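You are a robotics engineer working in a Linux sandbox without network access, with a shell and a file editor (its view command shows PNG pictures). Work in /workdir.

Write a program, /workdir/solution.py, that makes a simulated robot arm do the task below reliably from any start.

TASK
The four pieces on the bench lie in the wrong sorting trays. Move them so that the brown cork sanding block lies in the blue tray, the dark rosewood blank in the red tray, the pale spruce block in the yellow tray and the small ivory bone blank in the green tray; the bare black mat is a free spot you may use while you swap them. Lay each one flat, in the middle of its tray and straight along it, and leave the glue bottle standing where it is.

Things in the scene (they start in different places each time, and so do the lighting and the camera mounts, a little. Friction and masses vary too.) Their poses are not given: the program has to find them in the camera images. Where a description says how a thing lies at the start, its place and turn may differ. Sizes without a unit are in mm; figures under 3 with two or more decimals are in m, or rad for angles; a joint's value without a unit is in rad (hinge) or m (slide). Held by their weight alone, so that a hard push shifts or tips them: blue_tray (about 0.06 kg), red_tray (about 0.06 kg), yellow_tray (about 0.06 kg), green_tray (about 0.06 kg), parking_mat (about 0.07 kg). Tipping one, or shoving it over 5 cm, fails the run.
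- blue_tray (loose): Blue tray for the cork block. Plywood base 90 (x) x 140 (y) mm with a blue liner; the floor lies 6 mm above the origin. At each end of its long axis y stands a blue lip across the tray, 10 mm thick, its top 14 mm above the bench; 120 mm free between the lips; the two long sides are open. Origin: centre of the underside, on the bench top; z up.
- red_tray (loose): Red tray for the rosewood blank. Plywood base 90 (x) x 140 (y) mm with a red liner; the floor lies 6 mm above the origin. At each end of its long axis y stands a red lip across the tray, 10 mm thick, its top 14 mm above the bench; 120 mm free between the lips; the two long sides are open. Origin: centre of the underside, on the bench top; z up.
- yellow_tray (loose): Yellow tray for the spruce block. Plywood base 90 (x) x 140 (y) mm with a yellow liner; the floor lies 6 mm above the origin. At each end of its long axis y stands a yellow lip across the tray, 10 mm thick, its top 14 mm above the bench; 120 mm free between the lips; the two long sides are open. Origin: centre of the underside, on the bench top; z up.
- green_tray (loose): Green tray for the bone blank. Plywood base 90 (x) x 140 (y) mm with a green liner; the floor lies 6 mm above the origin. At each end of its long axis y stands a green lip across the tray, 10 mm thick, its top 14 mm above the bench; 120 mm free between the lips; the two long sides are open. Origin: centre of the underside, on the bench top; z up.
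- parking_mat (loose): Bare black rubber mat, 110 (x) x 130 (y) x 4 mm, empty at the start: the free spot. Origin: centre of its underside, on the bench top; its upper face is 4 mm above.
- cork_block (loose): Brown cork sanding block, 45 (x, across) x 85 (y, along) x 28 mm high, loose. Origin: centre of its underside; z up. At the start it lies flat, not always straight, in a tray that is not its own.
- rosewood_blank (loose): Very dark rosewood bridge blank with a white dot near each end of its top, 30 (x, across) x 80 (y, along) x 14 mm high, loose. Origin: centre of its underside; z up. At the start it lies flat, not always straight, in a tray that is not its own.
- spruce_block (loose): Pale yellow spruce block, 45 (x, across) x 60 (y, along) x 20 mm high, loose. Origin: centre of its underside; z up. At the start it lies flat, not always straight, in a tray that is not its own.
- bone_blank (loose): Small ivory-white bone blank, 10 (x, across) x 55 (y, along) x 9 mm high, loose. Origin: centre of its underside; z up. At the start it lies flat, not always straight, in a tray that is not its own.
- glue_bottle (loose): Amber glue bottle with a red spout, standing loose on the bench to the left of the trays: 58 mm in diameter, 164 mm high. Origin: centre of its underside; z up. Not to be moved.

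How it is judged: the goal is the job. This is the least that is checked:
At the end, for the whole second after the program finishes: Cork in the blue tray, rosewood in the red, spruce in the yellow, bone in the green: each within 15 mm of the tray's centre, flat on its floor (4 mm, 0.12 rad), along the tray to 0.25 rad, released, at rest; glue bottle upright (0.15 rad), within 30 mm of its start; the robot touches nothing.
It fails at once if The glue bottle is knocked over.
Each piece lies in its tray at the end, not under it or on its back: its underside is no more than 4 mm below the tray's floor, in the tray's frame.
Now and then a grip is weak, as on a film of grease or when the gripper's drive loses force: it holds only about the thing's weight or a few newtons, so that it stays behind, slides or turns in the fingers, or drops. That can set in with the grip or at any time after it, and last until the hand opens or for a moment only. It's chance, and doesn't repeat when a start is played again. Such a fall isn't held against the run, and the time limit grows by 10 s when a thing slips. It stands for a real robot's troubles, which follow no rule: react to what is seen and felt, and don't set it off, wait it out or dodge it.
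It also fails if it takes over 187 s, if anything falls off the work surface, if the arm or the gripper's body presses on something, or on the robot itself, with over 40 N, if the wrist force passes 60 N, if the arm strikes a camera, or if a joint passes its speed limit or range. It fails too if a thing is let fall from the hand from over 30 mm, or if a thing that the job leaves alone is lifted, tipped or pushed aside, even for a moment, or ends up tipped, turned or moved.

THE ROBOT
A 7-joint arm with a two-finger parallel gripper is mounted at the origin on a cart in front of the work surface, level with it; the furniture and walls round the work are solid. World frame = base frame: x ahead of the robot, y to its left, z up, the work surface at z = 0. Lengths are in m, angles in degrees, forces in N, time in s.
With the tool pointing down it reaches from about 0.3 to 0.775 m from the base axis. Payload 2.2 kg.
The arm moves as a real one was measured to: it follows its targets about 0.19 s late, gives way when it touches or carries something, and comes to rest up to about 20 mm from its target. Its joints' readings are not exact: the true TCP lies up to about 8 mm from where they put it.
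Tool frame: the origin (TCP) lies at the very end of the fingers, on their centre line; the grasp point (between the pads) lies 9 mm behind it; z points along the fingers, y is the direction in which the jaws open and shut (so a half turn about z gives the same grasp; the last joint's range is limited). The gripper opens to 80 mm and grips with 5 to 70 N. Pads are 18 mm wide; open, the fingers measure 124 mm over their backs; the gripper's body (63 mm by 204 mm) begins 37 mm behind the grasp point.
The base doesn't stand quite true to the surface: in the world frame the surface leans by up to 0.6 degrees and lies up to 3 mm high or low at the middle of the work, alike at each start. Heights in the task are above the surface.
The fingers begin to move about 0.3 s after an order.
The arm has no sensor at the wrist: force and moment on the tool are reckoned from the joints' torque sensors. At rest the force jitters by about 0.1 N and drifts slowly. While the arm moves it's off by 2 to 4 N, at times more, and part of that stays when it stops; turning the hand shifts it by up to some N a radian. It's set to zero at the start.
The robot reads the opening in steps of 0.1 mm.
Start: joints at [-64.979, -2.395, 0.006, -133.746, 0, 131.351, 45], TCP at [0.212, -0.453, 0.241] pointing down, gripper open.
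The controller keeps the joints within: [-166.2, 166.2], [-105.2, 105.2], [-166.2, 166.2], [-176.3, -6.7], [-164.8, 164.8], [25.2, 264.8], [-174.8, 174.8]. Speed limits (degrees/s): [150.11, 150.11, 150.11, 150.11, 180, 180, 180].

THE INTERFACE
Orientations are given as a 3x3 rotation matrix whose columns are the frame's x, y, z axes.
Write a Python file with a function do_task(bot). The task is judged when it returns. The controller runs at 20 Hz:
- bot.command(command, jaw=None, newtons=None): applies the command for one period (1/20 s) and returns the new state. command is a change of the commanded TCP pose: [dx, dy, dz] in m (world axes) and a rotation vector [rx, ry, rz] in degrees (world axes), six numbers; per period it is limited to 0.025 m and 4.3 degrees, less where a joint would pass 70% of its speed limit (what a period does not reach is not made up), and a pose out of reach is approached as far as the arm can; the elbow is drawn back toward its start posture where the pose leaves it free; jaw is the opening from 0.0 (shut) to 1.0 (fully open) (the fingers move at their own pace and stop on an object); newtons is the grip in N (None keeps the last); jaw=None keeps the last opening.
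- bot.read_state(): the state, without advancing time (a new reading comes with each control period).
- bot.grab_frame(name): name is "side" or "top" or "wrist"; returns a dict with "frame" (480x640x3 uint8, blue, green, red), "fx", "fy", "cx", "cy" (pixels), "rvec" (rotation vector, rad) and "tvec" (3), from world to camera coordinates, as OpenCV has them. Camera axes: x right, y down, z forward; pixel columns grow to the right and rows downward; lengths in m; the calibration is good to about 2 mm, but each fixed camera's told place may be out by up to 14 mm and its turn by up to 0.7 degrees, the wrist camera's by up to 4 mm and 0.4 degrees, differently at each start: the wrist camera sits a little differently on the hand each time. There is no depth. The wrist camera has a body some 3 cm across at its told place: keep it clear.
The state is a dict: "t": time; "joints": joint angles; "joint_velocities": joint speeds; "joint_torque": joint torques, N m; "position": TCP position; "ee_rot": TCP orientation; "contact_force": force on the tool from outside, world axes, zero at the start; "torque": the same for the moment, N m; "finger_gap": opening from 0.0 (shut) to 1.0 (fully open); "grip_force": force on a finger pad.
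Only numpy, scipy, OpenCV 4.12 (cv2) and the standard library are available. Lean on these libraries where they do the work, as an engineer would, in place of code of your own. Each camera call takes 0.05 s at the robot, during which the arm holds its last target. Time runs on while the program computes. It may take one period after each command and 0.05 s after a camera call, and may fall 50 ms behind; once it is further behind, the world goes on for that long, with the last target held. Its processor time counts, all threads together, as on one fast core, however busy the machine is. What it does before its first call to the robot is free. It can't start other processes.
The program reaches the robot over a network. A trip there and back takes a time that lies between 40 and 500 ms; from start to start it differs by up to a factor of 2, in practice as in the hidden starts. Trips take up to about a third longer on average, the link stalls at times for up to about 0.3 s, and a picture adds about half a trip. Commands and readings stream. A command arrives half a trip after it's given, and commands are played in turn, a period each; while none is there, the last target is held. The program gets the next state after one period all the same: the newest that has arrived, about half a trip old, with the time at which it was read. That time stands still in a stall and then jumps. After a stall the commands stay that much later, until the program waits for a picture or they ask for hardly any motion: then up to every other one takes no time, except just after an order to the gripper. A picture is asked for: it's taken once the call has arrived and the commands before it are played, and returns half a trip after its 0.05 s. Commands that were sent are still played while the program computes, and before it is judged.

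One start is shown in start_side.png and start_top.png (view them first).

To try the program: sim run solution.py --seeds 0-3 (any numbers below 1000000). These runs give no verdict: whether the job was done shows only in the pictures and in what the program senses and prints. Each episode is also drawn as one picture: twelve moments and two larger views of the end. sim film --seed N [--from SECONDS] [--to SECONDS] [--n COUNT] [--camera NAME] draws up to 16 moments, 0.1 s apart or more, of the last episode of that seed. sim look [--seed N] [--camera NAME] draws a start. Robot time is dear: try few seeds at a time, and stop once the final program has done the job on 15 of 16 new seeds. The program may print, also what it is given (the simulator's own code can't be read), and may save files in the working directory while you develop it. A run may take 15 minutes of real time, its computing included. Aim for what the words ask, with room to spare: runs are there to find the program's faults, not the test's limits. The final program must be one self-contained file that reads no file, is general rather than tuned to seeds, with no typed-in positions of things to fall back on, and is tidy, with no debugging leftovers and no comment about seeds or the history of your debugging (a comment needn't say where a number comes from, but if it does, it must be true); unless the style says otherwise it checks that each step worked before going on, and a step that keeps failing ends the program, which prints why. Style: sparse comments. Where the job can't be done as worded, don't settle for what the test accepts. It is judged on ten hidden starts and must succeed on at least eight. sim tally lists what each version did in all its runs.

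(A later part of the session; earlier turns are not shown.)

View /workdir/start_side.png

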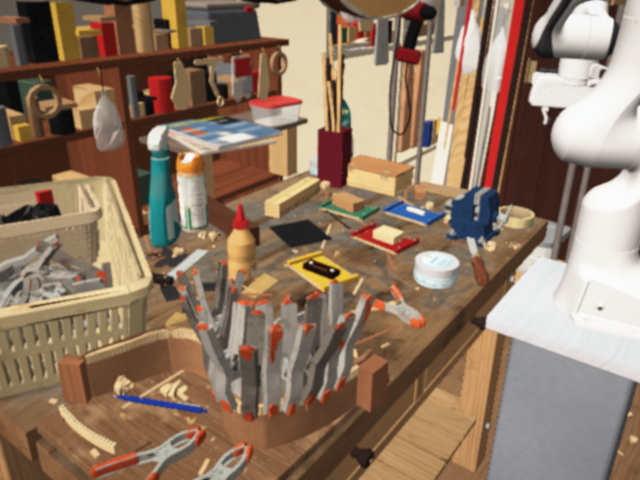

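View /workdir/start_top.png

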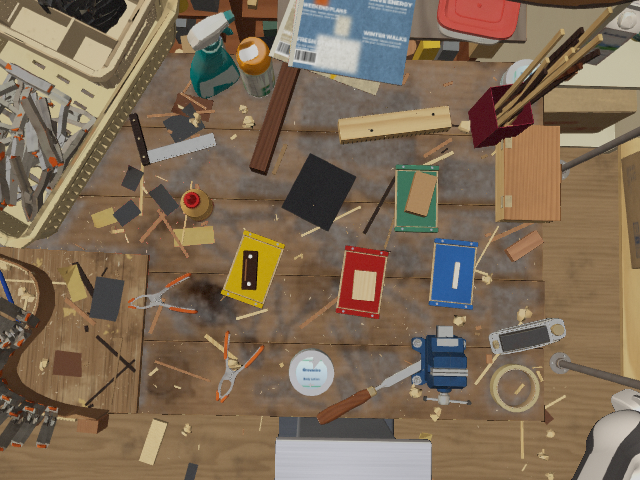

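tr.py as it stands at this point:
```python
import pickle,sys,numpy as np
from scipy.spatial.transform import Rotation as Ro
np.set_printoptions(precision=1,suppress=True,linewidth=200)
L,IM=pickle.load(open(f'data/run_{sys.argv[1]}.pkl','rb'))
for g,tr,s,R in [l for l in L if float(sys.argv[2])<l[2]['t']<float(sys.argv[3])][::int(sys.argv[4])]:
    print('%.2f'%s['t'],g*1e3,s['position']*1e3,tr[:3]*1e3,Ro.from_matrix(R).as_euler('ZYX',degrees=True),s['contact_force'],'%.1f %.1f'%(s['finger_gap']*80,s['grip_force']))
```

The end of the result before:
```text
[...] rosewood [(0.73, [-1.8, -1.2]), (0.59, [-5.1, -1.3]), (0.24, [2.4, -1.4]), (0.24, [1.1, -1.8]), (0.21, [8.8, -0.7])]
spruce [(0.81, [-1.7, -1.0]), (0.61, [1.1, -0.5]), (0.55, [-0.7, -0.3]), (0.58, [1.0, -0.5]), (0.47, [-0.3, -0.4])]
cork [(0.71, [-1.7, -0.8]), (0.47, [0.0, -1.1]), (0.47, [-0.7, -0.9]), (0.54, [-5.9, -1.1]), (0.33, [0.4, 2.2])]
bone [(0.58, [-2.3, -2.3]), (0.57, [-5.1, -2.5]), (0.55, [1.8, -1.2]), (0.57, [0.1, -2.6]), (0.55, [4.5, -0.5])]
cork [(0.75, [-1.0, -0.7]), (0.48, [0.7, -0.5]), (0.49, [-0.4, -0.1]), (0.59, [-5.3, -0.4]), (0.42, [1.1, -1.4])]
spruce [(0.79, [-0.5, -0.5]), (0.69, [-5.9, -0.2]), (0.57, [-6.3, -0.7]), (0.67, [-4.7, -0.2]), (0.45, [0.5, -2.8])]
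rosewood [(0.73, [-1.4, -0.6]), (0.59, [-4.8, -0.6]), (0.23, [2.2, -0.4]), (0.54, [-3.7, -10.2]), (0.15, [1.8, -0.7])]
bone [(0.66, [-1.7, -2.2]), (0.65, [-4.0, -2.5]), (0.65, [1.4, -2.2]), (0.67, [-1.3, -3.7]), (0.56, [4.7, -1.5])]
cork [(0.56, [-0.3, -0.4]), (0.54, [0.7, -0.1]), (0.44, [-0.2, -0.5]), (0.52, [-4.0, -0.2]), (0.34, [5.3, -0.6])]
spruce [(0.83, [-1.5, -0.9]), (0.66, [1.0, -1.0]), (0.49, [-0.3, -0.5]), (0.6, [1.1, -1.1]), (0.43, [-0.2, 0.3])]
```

```bash
cd /workdir; grep -c usual_trim solution.py; cat solution.py hook.py > dbg.py; sim run dbg.py --seeds 2,19
```

```text
3
seed 2: ran (91.11 s, 1.87 s of it while the program computed)
  peaks (forces smoothed over 0.04 s; joint_speed as a share of its limit): {'wrist_N': 10.49, 'joint_speed': 0.35}
  printed:
     12.1 survey shift [0.9 2.9 1.4] lean [1.5 1.7 0. ] 7 [array([443.1, -44.4,  -1.5]), array([612.7,  65. ,  -0. ]), array([ 490. , -193.1,   -1. ]), array([ 680.4, -168.8,    0.2])]
     16.6   lower left 0.5 err [ 0.5 -0.1] dF 0.2 n 27 trim [5.8 2.  0. ]
     17.4  picked spruce gap 44.6 z 0.5 off [0. 0. 8.] rolls [0. 0.] drift [array([0.1, 1.2])] q 0.71
     18.7   hold [0.76, 0.72, 0.59, 0.69, 0.45]
     23.8   lower left 3.5 err [-0.8 -1.7] dF 7.1 n 24 trim [4.8 4.9 0. ]
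     26.8 LOCATED spruce 0.83 [568.5 235.3   3.6] [('mat', array([ 0.4, -1. ,  0. ]))]
     34.4   lower left 1.2 err [ 0.7 -0.3] dF 5.0 n 68 trim [3.8 0.4 0. ]
     35.2  picked rosewood gap 30.2 z 0.1 off [0.  0.  5.6] rolls [-7.  0.] drift [array([1.6, 2.7])] q 0.75
     41.6   lower left 5.7 err [ 0.7 -0.1] dF 5.5 n 27 trim [6.4 0.2 0. ]
     45.2 LOCATED rosewood 0.75 [617.4  64.9   6. ] [('red', array([3.5, 0.5, 0. ]))]
     49.5   lower left 0.1 err [ 0.3 -1.6] dF -1.3 n 22 trim [4.9 2.5 0. ]
     50.4  picked bone gap 9.7 z -0.3 off [-0.   8.4  2.5] rolls [ 0. -8.] drift [array([1.3, 3.5])] q 0.72
     51.7   hold [0.63, 0.6, 0.59, 0.62, 0.56]
     55.8   lower left 3.2 err [-0.2  0.3] dF 5.2 n 20 trim [ 5.  -2.3  0. ]
     59.0 LOCATED bone 0.82 [ 679.7 -164.7    6.2] [('green', array([-2.6,  5.9, -0. ]))]
     63.2   lower left -0.0 err [ 0.4 -0.5] dF -0.2 n 28 trim [5.6 0.3 0. ]
     64.0  picked cork gap 44.3 z -0.4 off [ 0.   0.  11.2] rolls [ 0. -4.] drift [array([1.9, 2.5])] q 0.66
     69.1   lower left 2.2 err [-1.2 -1.2] dF 13.0 n 28 trim [4.5 1.2 0. ]
     72.4 LOCATED cork 0.74 [443.7 -43.7   4.5] [('blue', array([-0.3, -0.2,  0. ]))]
     77.2   lower left 0.6 err [ 0.5 -0.5] dF -0.1 n 27 trim [4.6 4.7 0. ]
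     78.0  picked spruce gap 44.6 z 0.6 off [0. 0. 8.] rolls [0. 0.] drift [] q 0.78
     79.5   hold [0.72, 0.73, 0.62, 0.72, 0.46]
     86.5   lower left 3.3 err [-0.9 -0.4] dF 12.8 n 25 trim [ 4.9 -1.2  0. ]
     89.7 LOCATED spruce 0.69 [ 489.7 -194.4    5. ] [('yellow', array([ 0.2, -1.6, -0. ]))]
    cork: 0.3 mm and 0.5 degrees off in the blue tray
    rosewood: 3.6 mm and 0.5 degrees off in the red tray
    spruce: 1.6 mm and 0.5 degrees off in the yellow tray
    bone: 6.4 mm and 0.5 degrees off in the green tray
     89.7 min clear [ 5.4 15.3  6.9 37.8  9.9  9.2 48.7]
    log 568665
seed 19: ran (113.42 s, 2.22 s of it while the program computed)
  peaks (forces smoothed over 0.04 s; joint_speed as a share of its limit): {'wrist_N': 10.69, 'joint_speed': 0.25}
  printed:
     12.4 survey shift [-1.6  1.4  0.4] lean [1.1 2.1 0. ] 7 [array([640.6, -48.2,  -0.3]), array([579.3, 264. ,  -0.5]), array([699. , 119.7,   0.6]), array([ 518.9, -182. ,   -1.2])]
     17.5   lower left 0.4 err [-0.1 -0.5] dF -0.6 n 25 trim [6.3 0.8 0. ]
     18.3  picked spruce gap 44.6 z -0.3 off [0. 0. 8.] rolls [0. 0.] drift [array([0.7, 2.1])] q 0.77
     24.0   lower left 1.1 err [-0.8 -0.2] dF 5.1 n 28 trim [4.7 1.6 0. ]
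     27.0 LOCATED spruce 0.50 [463.2  29.5   3.6] [('mat', array([-2.3, -2.9, -0. ]))]
     31.3   lower left 0.2 err [ 0.2 -0.1] dF 0.0 n 27 trim [ 5.2 -1.1  0. ]
     32.1  picked cork gap 44.3 z -0.8 off [ 0.   0.  11.2] rolls [0. 0.] drift [array([1.9, 2. ])] q 0.67
     38.3   lower left 2.3 err [ 1.5 -0.9] dF 5.0 n 56 trim [3.  1.7 0. ]
     41.6 LOCATED cork 0.76 [641.1 -49.1   5.7] [('blue', array([ 0.6, -1.1,  0. ]))]
     47.1   lower left 0.6 err [ 0.9 -0.1] dF -0.9 n 37 trim [3.5 5.2 0. ]
     48.4  picked bone gap 9.7 z -0.1 off [ -0.  -29.4   2.5] rolls [0. 0.] drift [array([-0.8,  0.6])] q 0.78
    Moving the bone: it slipped from the fingers.
     51.7 LOCATED bone 0.86 [584.  237.4   5.5] [('red', array([ 1. ,  4.6, -0. ]))]
     59.5   lower left 0.8 err [0.8 0.4] dF 5.0 n 110 trim [-1.1  2.4  0. ]
     60.3  picked bone gap 9.7 z -0.4 off [0.  0.  2.5] rolls [0. 0.] drift [array([0. , 0.1])] q 0.79
     62.0   hold [0.64, 0.67, 0.61, 0.68, 0.56]
     67.6   lower left 2.7 err [ 0.7 -0.5] dF 5.3 n 25 trim [ 5.2 -1.1  0. ]
     70.6 LOCATED bone 0.81 [ 518.4 -178.8    4.8] [('green', array([-0.9, -1.5, -0. ]))]
     75.9   lower left -0.2 err [-0.3 -1.3] dF 0.5 n 25 trim [5.9 4.  0. ]
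     76.8  picked rosewood gap 29.7 z -0.7 off [0. 0. 3.] rolls [0. 0.] drift [array([0.2, 1.2])] q 0.79
     83.5   lower left 2.3 err [-0.5 -1.4] dF 18.7 n 23 trim [5.4 3.7 0. ]
     86.4 LOCATED rosewood 0.72 [584.6 238.3   5.5] [('red', array([ 0.8,  3.8, -0. ]))]
     90.7   lower left 0.4 err [-0.  -0.4] dF 1.0 n 25 trim [4.8 1.5 0. ]
     91.5  picked spruce gap 44.8 z -3.8 off [0. 0. 8.] rolls [0. 0.] drift [] q 0.38
    Moving the spruce: it turned in the fingers.
     94.3   lower left 0.0 err [-0.2 -0.2] dF 23.4 n 28 trim [ 5.  -0.3  0. ]
     97.2 LOCATED spruce 0.51 [462.6  27.2   3.6] [('mat', array([-3.5, -5. , -0. ]))]
    100.5   lower left 0.3 err [ 0.4 -1.6] dF -0.6 n 25 trim [4.6 4.8 0. ]
    101.2  picked spruce gap 44.7 z -2.5 off [0. 0. 8.] rolls [0. 0.] drift [] q 0.38
    102.5   hold [0.53, 0.43, 0.59, 0.45, 0.4]
    109.0   lower left 1.6 err [ 1.4 -0.6] dF 5.0 n 62 trim [1.4 8.  0. ]
    112.0 LOCATED spruce 0.73 [698.6 120.5   6.6] [('yellow', array([-2.8,  6.3, -0. ]))]
    cork: 1.2 mm and 0.1 degrees off in the blue tray
    rosewood: 3.9 mm and 0.0 degrees off in the red tray
    spruce: 6.9 mm and 0.3 degrees off in the yellow tray
    bone: 1.8 mm and 0.6 degrees off in the green tray
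    112.0 min clear [  6.4  16.4  34.1 107.4  53.1  67.5  91. ]
    log 464520
seed 2 drawn, picture: /workdir/pics/film_10_2.png
seed 19 drawn, picture: /workdir/pics/film_10_19.png
2 run
```

```bash
cd /workdir; python3 tr.py 464520 46.4 49.6 2; python3 tr.py 568665 22 26.5 3;  python3 tr.py 568665 74 81 3; cat > mon.py <<'E'
import pickle,cv2,sys,numpy as np
L,IM=pickle.load(open(f'data/run_{sys.argv[1]}.pkl','rb'));I=[]
for t,im,*_ in IM[int(sys.argv[2]):][:25]:
    im=cv2.resize(im,(400,300));cv2.putText(im,'%.1f'%t,(5,20),0,.7,(255,255,255),2);I.append(im)
I+=[I[0]*0]*(-len(I)%5)
cv2.imwrite('m.png',np.vstack([np.hstack(I[k:k+5]) for k in range(0,len(I),5)]))
E
python3 mon.py 464520 0
```

View /workdir/m.png

```text
46.42 [582.4 237.2   5.9] [583.  235.8   8.9] [4.5 4.7 0. ] [ 7.3 -0.1 -0.1] [-0.3  0.5 -0.4] 77.8 0.0
46.51 [582.4 237.2   5.7] [583.2 236.3   8.8] [4.4 4.9 0. ] [ 7.2 -0.1 -0.1] [-0.7  0.4 -0.7] 77.8 0.0
46.62 [582.4 237.2   5.5] [583.4 236.7   8.7] [4.3 5.  0. ] [ 7.2 -0.2 -0.1] [-0.6  0.8 -0.6] 77.8 0.0
46.72 [582.4 237.2   5.4] [583.5 236.9   8.7] [4.1 5.1 0. ] [ 7.1 -0.2 -0.1] [-0.8  0.7 -0.3] 77.8 0.2
46.79 [582.4 237.2   5.3] [583.5 236.9   8.7] [4.  5.1 0. ] [ 7.  -0.2 -0.1] [-0.7  0.5 -0. ] 77.8 0.4
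46.92 [582.4 237.2   5.2] [583.4 237.    8.6] [3.8 5.2 0. ] [ 6.9 -0.2 -0.1] [-0.8  0.4 -0.1] 77.8 0.5
47.02 [582.4 237.2   5. ] [583.4 237.    8.6] [3.7 5.2 0. ] [ 6.9 -0.2 -0.1] [-0.8  0.3 -0. ] 77.8 0.5
47.10 [582.4 237.2   4.9] [583.4 237.    8.6] [3.5 5.2 0. ] [ 6.8 -0.1 -0.1] [-1.   0.2  0.1] 77.8 0.5
47.22 [582.4 237.2   4.9] [583.4 237.1   8.6] [3.5 5.2 0. ] [ 6.8 -0.1 -0.1] [-1.   0.2  0. ] 77.8 0.6
47.32 [582.4 237.2   4.9] [583.3 237.1   8.6] [3.5 5.2 0. ] [ 6.7 -0.1 -0.1] [-1.   0.1  0.1] 77.8 0.6
47.41 [582.4 237.2   4.9] [583.3 237.1   8.6] [3.5 5.2 0. ] [ 6.7 -0.1 -0.1] [-1.   0.1  0.1] 77.8 0.6
47.51 [582.4 237.2   4.9] [583.3 237.2   8.6] [3.5 5.2 0. ] [ 6.6 -0.1 -0.1] [-1.1  0.1  0.2] 77.8 0.6
47.62 [582.4 237.2   4.9] [583.1 237.7   8.5] [3.5 5.2 0. ] [ 6.6 -0.1 -0. ] [-1.   0.8 -0.1] 72.4 0.4
47.72 [582.4 237.2   4.9] [582.7 238.5   8.3] [3.5 5.2 0. ] [ 6.6 -0.1  0. ] [-0.7  0.9 -0.3] 63.0 0.4
47.81 [582.4 237.2   4.9] [582.6 238.9   8.3] [3.5 5.2 0. ] [ 6.6 -0.1  0. ] [-0.7  1.1 -0.3] 53.9 0.4
47.90 [582.4 237.2   4.9] [582.5 239.    8.2] [3.5 5.2 0. ] [ 6.6 -0.1  0. ] [-0.6  0.8 -0.1] 44.8 0.4
48.01 [582.4 237.2   4.9] [582.5 238.8   8.1] [3.5 5.2 0. ] [ 6.6 -0.1  0. ] [-0.4  0.7 -0.2] 34.1 0.3
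48.12 [582.4 237.2   4.9] [582.5 238.6   8. ] [3.5 5.2 0. ] [ 6.6 -0.1 -0. ] [-0.7  0.8 -0.3] 23.3 0.3
48.22 [582.4 237.2   4.9] [582.5 238.5   7.9] [3.5 5.2 0. ] [ 6.5 -0.1 -0. ] [-0.7  0.8 -0.3] 13.4 0.3
48.30 [582.4 237.2   4.9] [582.5 238.5   7.9] [3.5 5.2 0. ] [ 6.5 -0.1 -0. ] [-0.8  0.9  0. ] 9.7 25.0
48.42 [582.4 237.2   4.9] [582.6 238.5   7.9] [3.5 5.2 0. ] [ 6.5 -0.1 -0. ] [-0.6  0.7 -0.6] 9.7 18.8
48.51 [582.4 237.2   7.5] [582.6 238.3   7.9] [0.6 2.7 2.1] [ 6.5 -0.1 -0.1] [-0.7  0.7 -0.6] 9.9 1.1
48.62 [582.4 237.2  15. ] [582.7 238.1   7.9] [-1.3  1.   3.5] [ 6.5 -0.1 -0.1] [-0.9  0.7 -0.5] 9.9 0.5
48.71 [582.4 237.2  26.5] [582.8 237.9   7.9] [-2.5 -0.   4.4] [ 6.4 -0.1 -0.1] [-0.9  0.9 -0.3] 10.1 0.5
48.82 [582.4 237.2  40.5] [583.1 237.6   8.3] [-3.2 -0.7  5. ] [ 6.4 -0.1 -0.1] [-0.8  0.9 -1.8] 9.9 0.2
48.92 [582.4 237.2  55.5] [585.  237.8  11.8] [-3.7 -1.1  5.3] [ 6.4 -0.4 -0. ] [-1.2  0.5 -3.2] 9.9 0.4
49.01 [582.4 237.2  69.5] [587.4 238.4  19.5] [-4.  -1.4  5.6] [ 6.3 -0.7  0. ] [-1.3  0.4 -3.6] 6.4 0.0
49.16 [582.4 237.2  75.7] [590.6 239.1  40.9] [-4.1 -1.5  5.6] [ 6.3 -0.8 -0.1] [-0.4  0.  -3.4] 0.5 0.0
49.27 [582.4 237.2  75.7] [591.8 239.1  59.3] [-4.1 -1.5  5.6] [ 6.2 -0.9 -0.2] [-0.1  0.5 -1.5] 0.5 0.0
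49.37 [582.4 237.2  75.7] [591.6 238.7  73.1] [-4.1 -1.5  5.6] [ 6.1 -1.  -0.2] [-1.2  1.5  0.1] 0.5 0.0
49.47 [582.4 237.2  75.7] [590.2 238.1  79.5] [-4.1 -1.5  5.6] [ 6.1 -1.1 -0.2] [-1.2  1.4 -0.7] 0.5 0.0
49.57 [582.4 237.2  75.7] [588.4 237.3  79.6] [-4.1 -1.5  5.6] [ 6.1 -0.9 -0.2] [-1.1  1.9 -1.7] 5.9 0.0
22.02 [568.7 236.3  43.9] [566.4 233.8  82.3] [4.2 1.8 0.3] [ 0.8 -0.2  0.5] [0.6 0.6 1. ] 44.6 25.0
22.16 [568.7 236.3  41.6] [566.2 233.2  69.5] [4.3 1.8 0.2] [0.8 0.1 0.4] [-0.7  2.1  1.6] 44.6 25.0
22.32 [568.7 236.3  41.6] [566.4 233.1  52.6] [4.3 1.8 0.2] [0.8 0.2 0.4] [-0.4  1.7  0.4] 44.6 25.0
22.47 [568.7 236.3  41.6] [566.9 233.2  41.7] [4.3 1.8 0.2] [0.8 0.3 0.3] [-0.8  0.2 -0.2] 44.6 25.0
22.62 [568.7 236.3  41.6] [568.1 233.6  39.6] [4.4 2.1 0.4] [0.8 0.2 0.3] [-1.1  0.1 -0.5] 44.6 25.0
22.77 [568.7 236.3  36. ] [569.5 234.2  40.7] [4.4 2.1 0. ] [0.9 0.  0.3] [-1.2  0.1 -0.3] 44.6 25.0
22.92 [568.7 236.3  30. ] [569.8 234.3  40.9] [4.4 2.1 0. ] [ 0.9 -0.   0.3] [-1.3  0.4 -0.3] 44.6 25.0
23.07 [568.7 236.3  24. ] [569.5 234.2  40.1] [4.4 2.1 0. ] [0.9 0.  0.2] [-1.1  0.5  0.5] 44.6 25.0
23.21 [568.7 236.3  18. ] [569.  234.1  36.6] [4.2 2.6 0. ] [0.9 0.  0.2] [-0.6  1.1  1.4] 44.6 25.0
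23.37 [568.7 236.3  12. ] [568.2 233.7  29.8] [4.2 3.2 0. ] [0.9 0.  0.1] [-1.   2.2  1.5] 44.6 25.0
23.52 [568.7 236.3   6.9] [567.9 233.6  23.1] [4.4 3.8 0. ] [0.9 0.1 0.1] [-1.2  1.2  1.7] 44.6 25.0
23.67 [568.7 236.3   4.3] [567.8 234.1  17. ] [4.6 4.5 0. ] [0.7 0.1 0. ] [-0.8  1.6  1.2] 44.6 25.0
23.82 [568.7 236.3   3.2] [567.9 234.6  12.1] [4.8 4.9 0. ] [ 0.6  0.1 -0. ] [-4.  -0.2  6.6] 44.6 25.0
23.96 [568.7 236.3   5.8] [568.6 234.9  12.2] [4.8 4.9 0. ] [ 0.6 -0.  -0. ] [-3.4 -0.2  6.9] 44.6 25.0
24.12 [568.7 236.3   5.8] [568.5 235.   12.3] [4.8 4.9 0. ] [ 0.5 -0.1 -0.1] [-3.1 -0.2  6.9] 44.6 25.0
24.24 [568.7 236.3   5.8] [568.7 235.1  12.3] [4.8 4.9 0. ] [ 0.5 -0.1 -0.1] [-2.4  0.2  5.5] 44.6 25.0
24.42 [568.7 236.3   5.8] [568.8 235.4  11.6] [4.8 4.9 0. ] [ 0.4 -0.1 -0.1] [-0.9  0.8  2.4] 50.0 0.0
24.57 [568.7 236.3   5.8] [569.  236.2   8.6] [4.8 4.9 0. ] [ 0.4 -0.1 -0.2] [-0.3  1.   2.2] 58.5 0.0
24.72 [568.7 236.3  10.9] [569.3 236.4   7.2] [0.2 1.6 2.9] [ 0.5 -0.  -0.2] [-0.3  0.7  2.2] 59.0 0.0
24.87 [568.7 236.3  25.5] [569.5 236.3   7. ] [-2.1 -0.1  4.4] [ 0.5 -0.  -0.2] [-0.5  0.6  2.3] 59.0 0.0
25.02 [568.7 236.3  47.2] [569.8 236.1   7.4] [-3.3 -1.   5.2] [ 0.4 -0.1 -0.2] [-0.7  0.7  1.3] 59.0 0.0
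25.06 [568.7 236.3  72.9] [570.4 236.2   8.4] [-3.9 -1.4  5.6] [ 0.4 -0.2 -0.2] [-0.8  0.9 -0.1] 59.0 0.0
25.32 [568.7 236.3  98.6] [576.5 237.9  33.2] [-4.3 -1.7  5.8] [ 0.3 -0.8 -0. ] [-0.5  1.6 -3.5] 59.0 0.0
25.46 [568.7 236.3 120.3] [578.3 238.   58.7] [-4.4 -1.8  5.9] [ 0.2 -0.8 -0.2] [-1.4  2.1 -1.6] 59.0 0.0
25.62 [568.7 236.3 134.9] [578.7 237.4  89.7] [-4.5 -1.8  5.9] [ 0.  -0.8 -0.3] [-0.5  1.5 -1.1] 59.0 0.0
25.77 [568.7 236.3 140. ] [577.9 236.4 115.5] [-4.5 -1.9  5.9] [-0.1 -0.8 -0.4] [ 0.4  1.8 -0.9] 59.0 0.0
25.92 [568.4 232.1 140. ] [576.7 235.5 133.7] [-2.3 -1.   4.5] [-0.2 -0.9 -0.5] [ 1.2  1.2 -0.7] 59.0 0.0
26.06 [568.  224.6 140. ] [575.8 235.  141.9] [-1.2 -0.5  3.8] [-0.2 -1.  -0.4] [ 1.   2.1 -0.5] 59.0 0.0
26.22 [567.9 222.6 140. ] [574.6 233.8 141.6] [-0.8 -0.3  3.5] [-0.3 -0.9 -0.5] [ 1.   2.2 -0. ] 59.0 0.0
26.37 [567.9 222.6 140. ] [573.8 228.6 139.2] [-0.8 -0.3  3.5] [-0.4 -0.6 -0.8] [-0.5  2.2 -0.4] 68.9 0.0
26.37 [567.9 222.6 140. ] [573.8 228.6 139.2] [-0.8 -0.3  3.5] [-0.4 -0.6 -0.8] [-0.5  2.2 -0.4] 68.9 0.0
74.06 [563.3 223.1 140. ] [542.7 187.  145.7] [-0.  0.  3.] [ 0.9 -1.1  0.9] [-0.3  2.   1.6] 63.0 0.0
74.20 [567.7 233.3 140. ] [552.7 208.8 144.7] [-0.  0.  3.] [ 1.  -1.   0.9] [-1.2  1.5 -0.1] 63.0 0.0
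74.35 [568.5 235.3 139.5] [560.6 224.9 143.4] [0.9 0.4 2.4] [ 1. -1.  1.] [-0.7  2.7  1.2] 63.0 0.0
74.49 [568.5 235.3 131.6] [565.2 233.  142.1] [2.7 1.1 1.2] [ 1.1 -0.9  1. ] [-1.3  1.1  1.2] 63.0 0.0
74.66 [568.5 235.3 115.9] [567.6 234.7 139. ] [3.6 1.5 0.7] [ 1.1 -0.8  1.1] [-1.2  2.   1.5] 63.0 0.0
74.80 [568.5 235.3  95.4] [567.  233.  131.1] [4.1 1.7 0.3] [ 1.  -0.2  0.8] [-0.5  2.5  1.4] 63.0 0.0
74.96 [568.5 235.3  74.2] [566.6 232.4 114.7] [4.3 1.8 0.2] [1.  0.  0.7] [-1.   2.   2.2] 63.0 0.0
75.09 [568.5 235.3  56.5] [566.3 232.5  95.5] [4.4 1.8 0.1] [0.9 0.1 0.7] [0.  1.2 1.9] 63.0 0.0
75.26 [568.5 235.3  45.8] [566.1 232.6  70.8] [4.5 1.9 0.1] [0.9 0.2 0.7] [-0.6  2.2  1.5] 63.0 0.0
75.40 [568.5 235.3  43.6] [566.3 232.6  53.9] [4.5 1.9 0.1] [0.9 0.2 0.6] [-0.4  1.3  0.6] 63.0 0.0
75.54 [568.5 235.3  43.6] [567.  232.8  44.2] [4.5 1.9 0.1] [1.  0.3 0.6] [-1.6  1.1  0.1] 63.0 0.0
75.70 [568.5 235.3  43.6] [568.3 233.1  42.1] [4.5 1.9 0.1] [1.  0.2 0.5] [-2.   1.5  0.7] 63.0 0.0
76.01 [568.  235.2  37.7] [569.9 233.7  43.3] [4.5 1.9 0. ] [ 1.1 -0.   0.4] [-2.   0.6  0.7] 63.0 0.0
76.17 [568.  235.2  31.7] [569.7 233.5  42.7] [4.5 1.9 0. ] [1.1 0.  0.4] [-1.5  1.1  1.3] 63.0 0.0
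76.31 [568.  235.2  25.7] [569.3 233.1  39. ] [4.5 1.9 0. ] [1.1 0.  0.3] [-1.1  1.5  1.4] 63.0 0.0
76.46 [568.  235.2  19.7] [568.3 232.7  32.5] [4.3 2.4 0. ] [1.2 0.  0.2] [-0.5  1.5  1.3] 63.0 0.0
76.61 [568.  235.2  14.7] [567.6 232.5  25.8] [4.3 3.  0. ] [1.2 0.  0.2] [-0.7  1.7  0.9] 63.0 0.0
76.76 [568.  235.2  12.2] [567.5 232.9  19.9] [4.4 3.7 0. ] [1.1 0.  0.1] [-0.7  2.1  0.7] 63.0 0.0
76.92 [568.  235.2  10.9] [567.6 233.5  15.2] [4.6 4.2 0. ] [ 1.1  0.  -0. ] [-0.5  2.1  0.7] 63.0 0.0
77.06 [568.  235.2  10.6] [568.  234.2  13. ] [4.6 4.5 0. ] [ 1.   0.  -0.1] [-0.6  2.   0.7] 63.0 0.0
77.21 [568.  235.2  10.4] [568.5 234.7  12.2] [4.6 4.7 0. ] [ 0.9 -0.  -0.1] [-0.8  1.6  0.6] 63.0 0.0
77.36 [568.  235.2  10.4] [568.8 234.9  12.1] [4.6 4.7 0. ] [ 0.9 -0.1 -0.2] [-0.9  1.5  0.8] 63.0 0.0
77.51 [568.  235.2  10.4] [568.9 235.   12.2] [4.6 4.7 0. ] [ 0.8 -0.1 -0.2] [-0.7  1.6  0.8] 63.0 0.0
77.67 [568.  235.2  10.4] [568.9 235.   12.2] [4.6 4.7 0. ] [ 0.8 -0.1 -0.2] [-0.6  1.6  0.7] 58.3 0.0
77.80 [568.  235.2  10.4] [568.9 235.   12.2] [4.6 4.7 0. ] [ 0.7 -0.1 -0.2] [-0.6  1.6  0.7] 45.8 0.0
77.96 [568.  235.2  10.4] [569.  235.   12.2] [4.6 4.7 0. ] [ 0.7 -0.1 -0.2] [-0.9  1.6  1. ] 44.6 24.9
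78.11 [568.  235.2  13. ] [569.  235.   12.3] [1.3 2.3 2.1] [ 0.6 -0.1 -0.2] [-0.9  1.5  0.9] 44.6 24.9
78.16 [568.  235.2  25.9] [568.9 235.   12.2] [-1.6  0.3  4. ] [ 0.6 -0.1 -0.2] [-1.   1.4  0.9] 44.6 24.9
78.42 [568.  235.2  45.7] [569.1 234.9  12.3] [-3.  -0.8  5. ] [ 0.6 -0.1 -0.2] [-0.8  1.5 -0.1] 44.6 24.9
78.56 [568.  235.2  66.6] [571.4 235.4  16.9] [-3.8 -1.3  5.4] [ 0.6 -0.5 -0.1] [-0.8  1.2 -2.2] 44.6 24.9
78.71 [568.  235.2  82.4] [574.9 236.2  32.7] [-4.2 -1.6  5.7] [ 0.5 -0.8 -0.1] [-0.6  2.4 -2.8] 44.6 24.9
78.86 [568.  235.2  88.2] [577.1 236.4  56.2] [-4.4 -1.7  5.8] [ 0.3 -0.8 -0.2] [-0.1  2.4 -1.2] 44.6 24.9
79.02 [568.  235.2  88.2] [577.  235.7  78.9] [-4.4 -1.7  5.8] [ 0.1 -0.9 -0.3] [ 0.1  2.3 -0.8] 44.6 24.9
79.16 [568.  235.2  88.2] [575.4 234.9  89.4] [-4.4 -1.7  5.8] [ 0.1 -1.  -0.3] [-0.5  2.2 -0.5] 44.6 24.9
79.31 [568.  235.2  88.2] [573.4 234.3  90.1] [-5.  -1.7  5.6] [ 0.  -0.9 -0.3] [ 0.7  2.7 -1.1] 44.6 24.9
79.64 [568.4 234.7  88.2] [570.9 233.7  88.1] [-3.3 -0.9  4.4] [-0.  -0.5 -0.3] [ 0.6  3.  -0.2] 44.6 24.9
79.75 [570.1 232.1  88.2] [570.8 233.8  88. ] [-1.5 -0.4  3.6] [-0.  -0.5 -0.3] [ 0.7  2.8 -0.2] 44.6 24.9
79.93 [573.3 227.2  88.2] [571.  233.3  88. ] [-0.5 -0.1  3.1] [-0.1 -0.5 -0.4] [ 0.2  3.1 -0.5] 44.6 24.9
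80.08 [578.  220.1  88.2] [571.8 231.2  88. ] [-0.   0.   2.9] [-0.2 -0.6 -0.4] [-0.3  4.  -0.7] 44.6 24.9
80.24 [584.1 210.9  88.2] [573.8 226.4  88.1] [0.3 0.1 2.8] [-0.3 -0.6 -0.6] [-1.2  3.7 -0.6] 44.6 24.9
80.39 [590.9 199.3  88.2] [576.7 219.3  88.2] [0.4 0.1 2.7] [-0.5 -0.6 -0.7] [ 0.4  2.8 -0.8] 44.6 24.9
80.55 [598.7 185.8  88.2] [582.  208.9  89.4] [0.5 0.2 2.7] [-0.7 -0.7 -0.6] [-0.6  2.6 -0.7] 44.6 24.9
80.69 [606.2 171.   81.7] [588.4 197.2  90.8] [0.5 0.2 2.7] [-1.1 -0.9 -0.6] [-0.6  3.3 -1.3] 44.6 24.9
80.85 [613.6 155.2  72.9] [596.4 182.4  90.6] [0.5 0.1 2.7] [-1.5 -1.  -0.5] [-1.   3.6 -0.5] 44.6 24.9
80.99 [620.5 138.8  61. ] [602.7 167.8  86.3] [0.5 0.1 2.7] [-1.9 -0.8 -0.6] [-1.5  2.6 -0.1] 44.6 24.9
```

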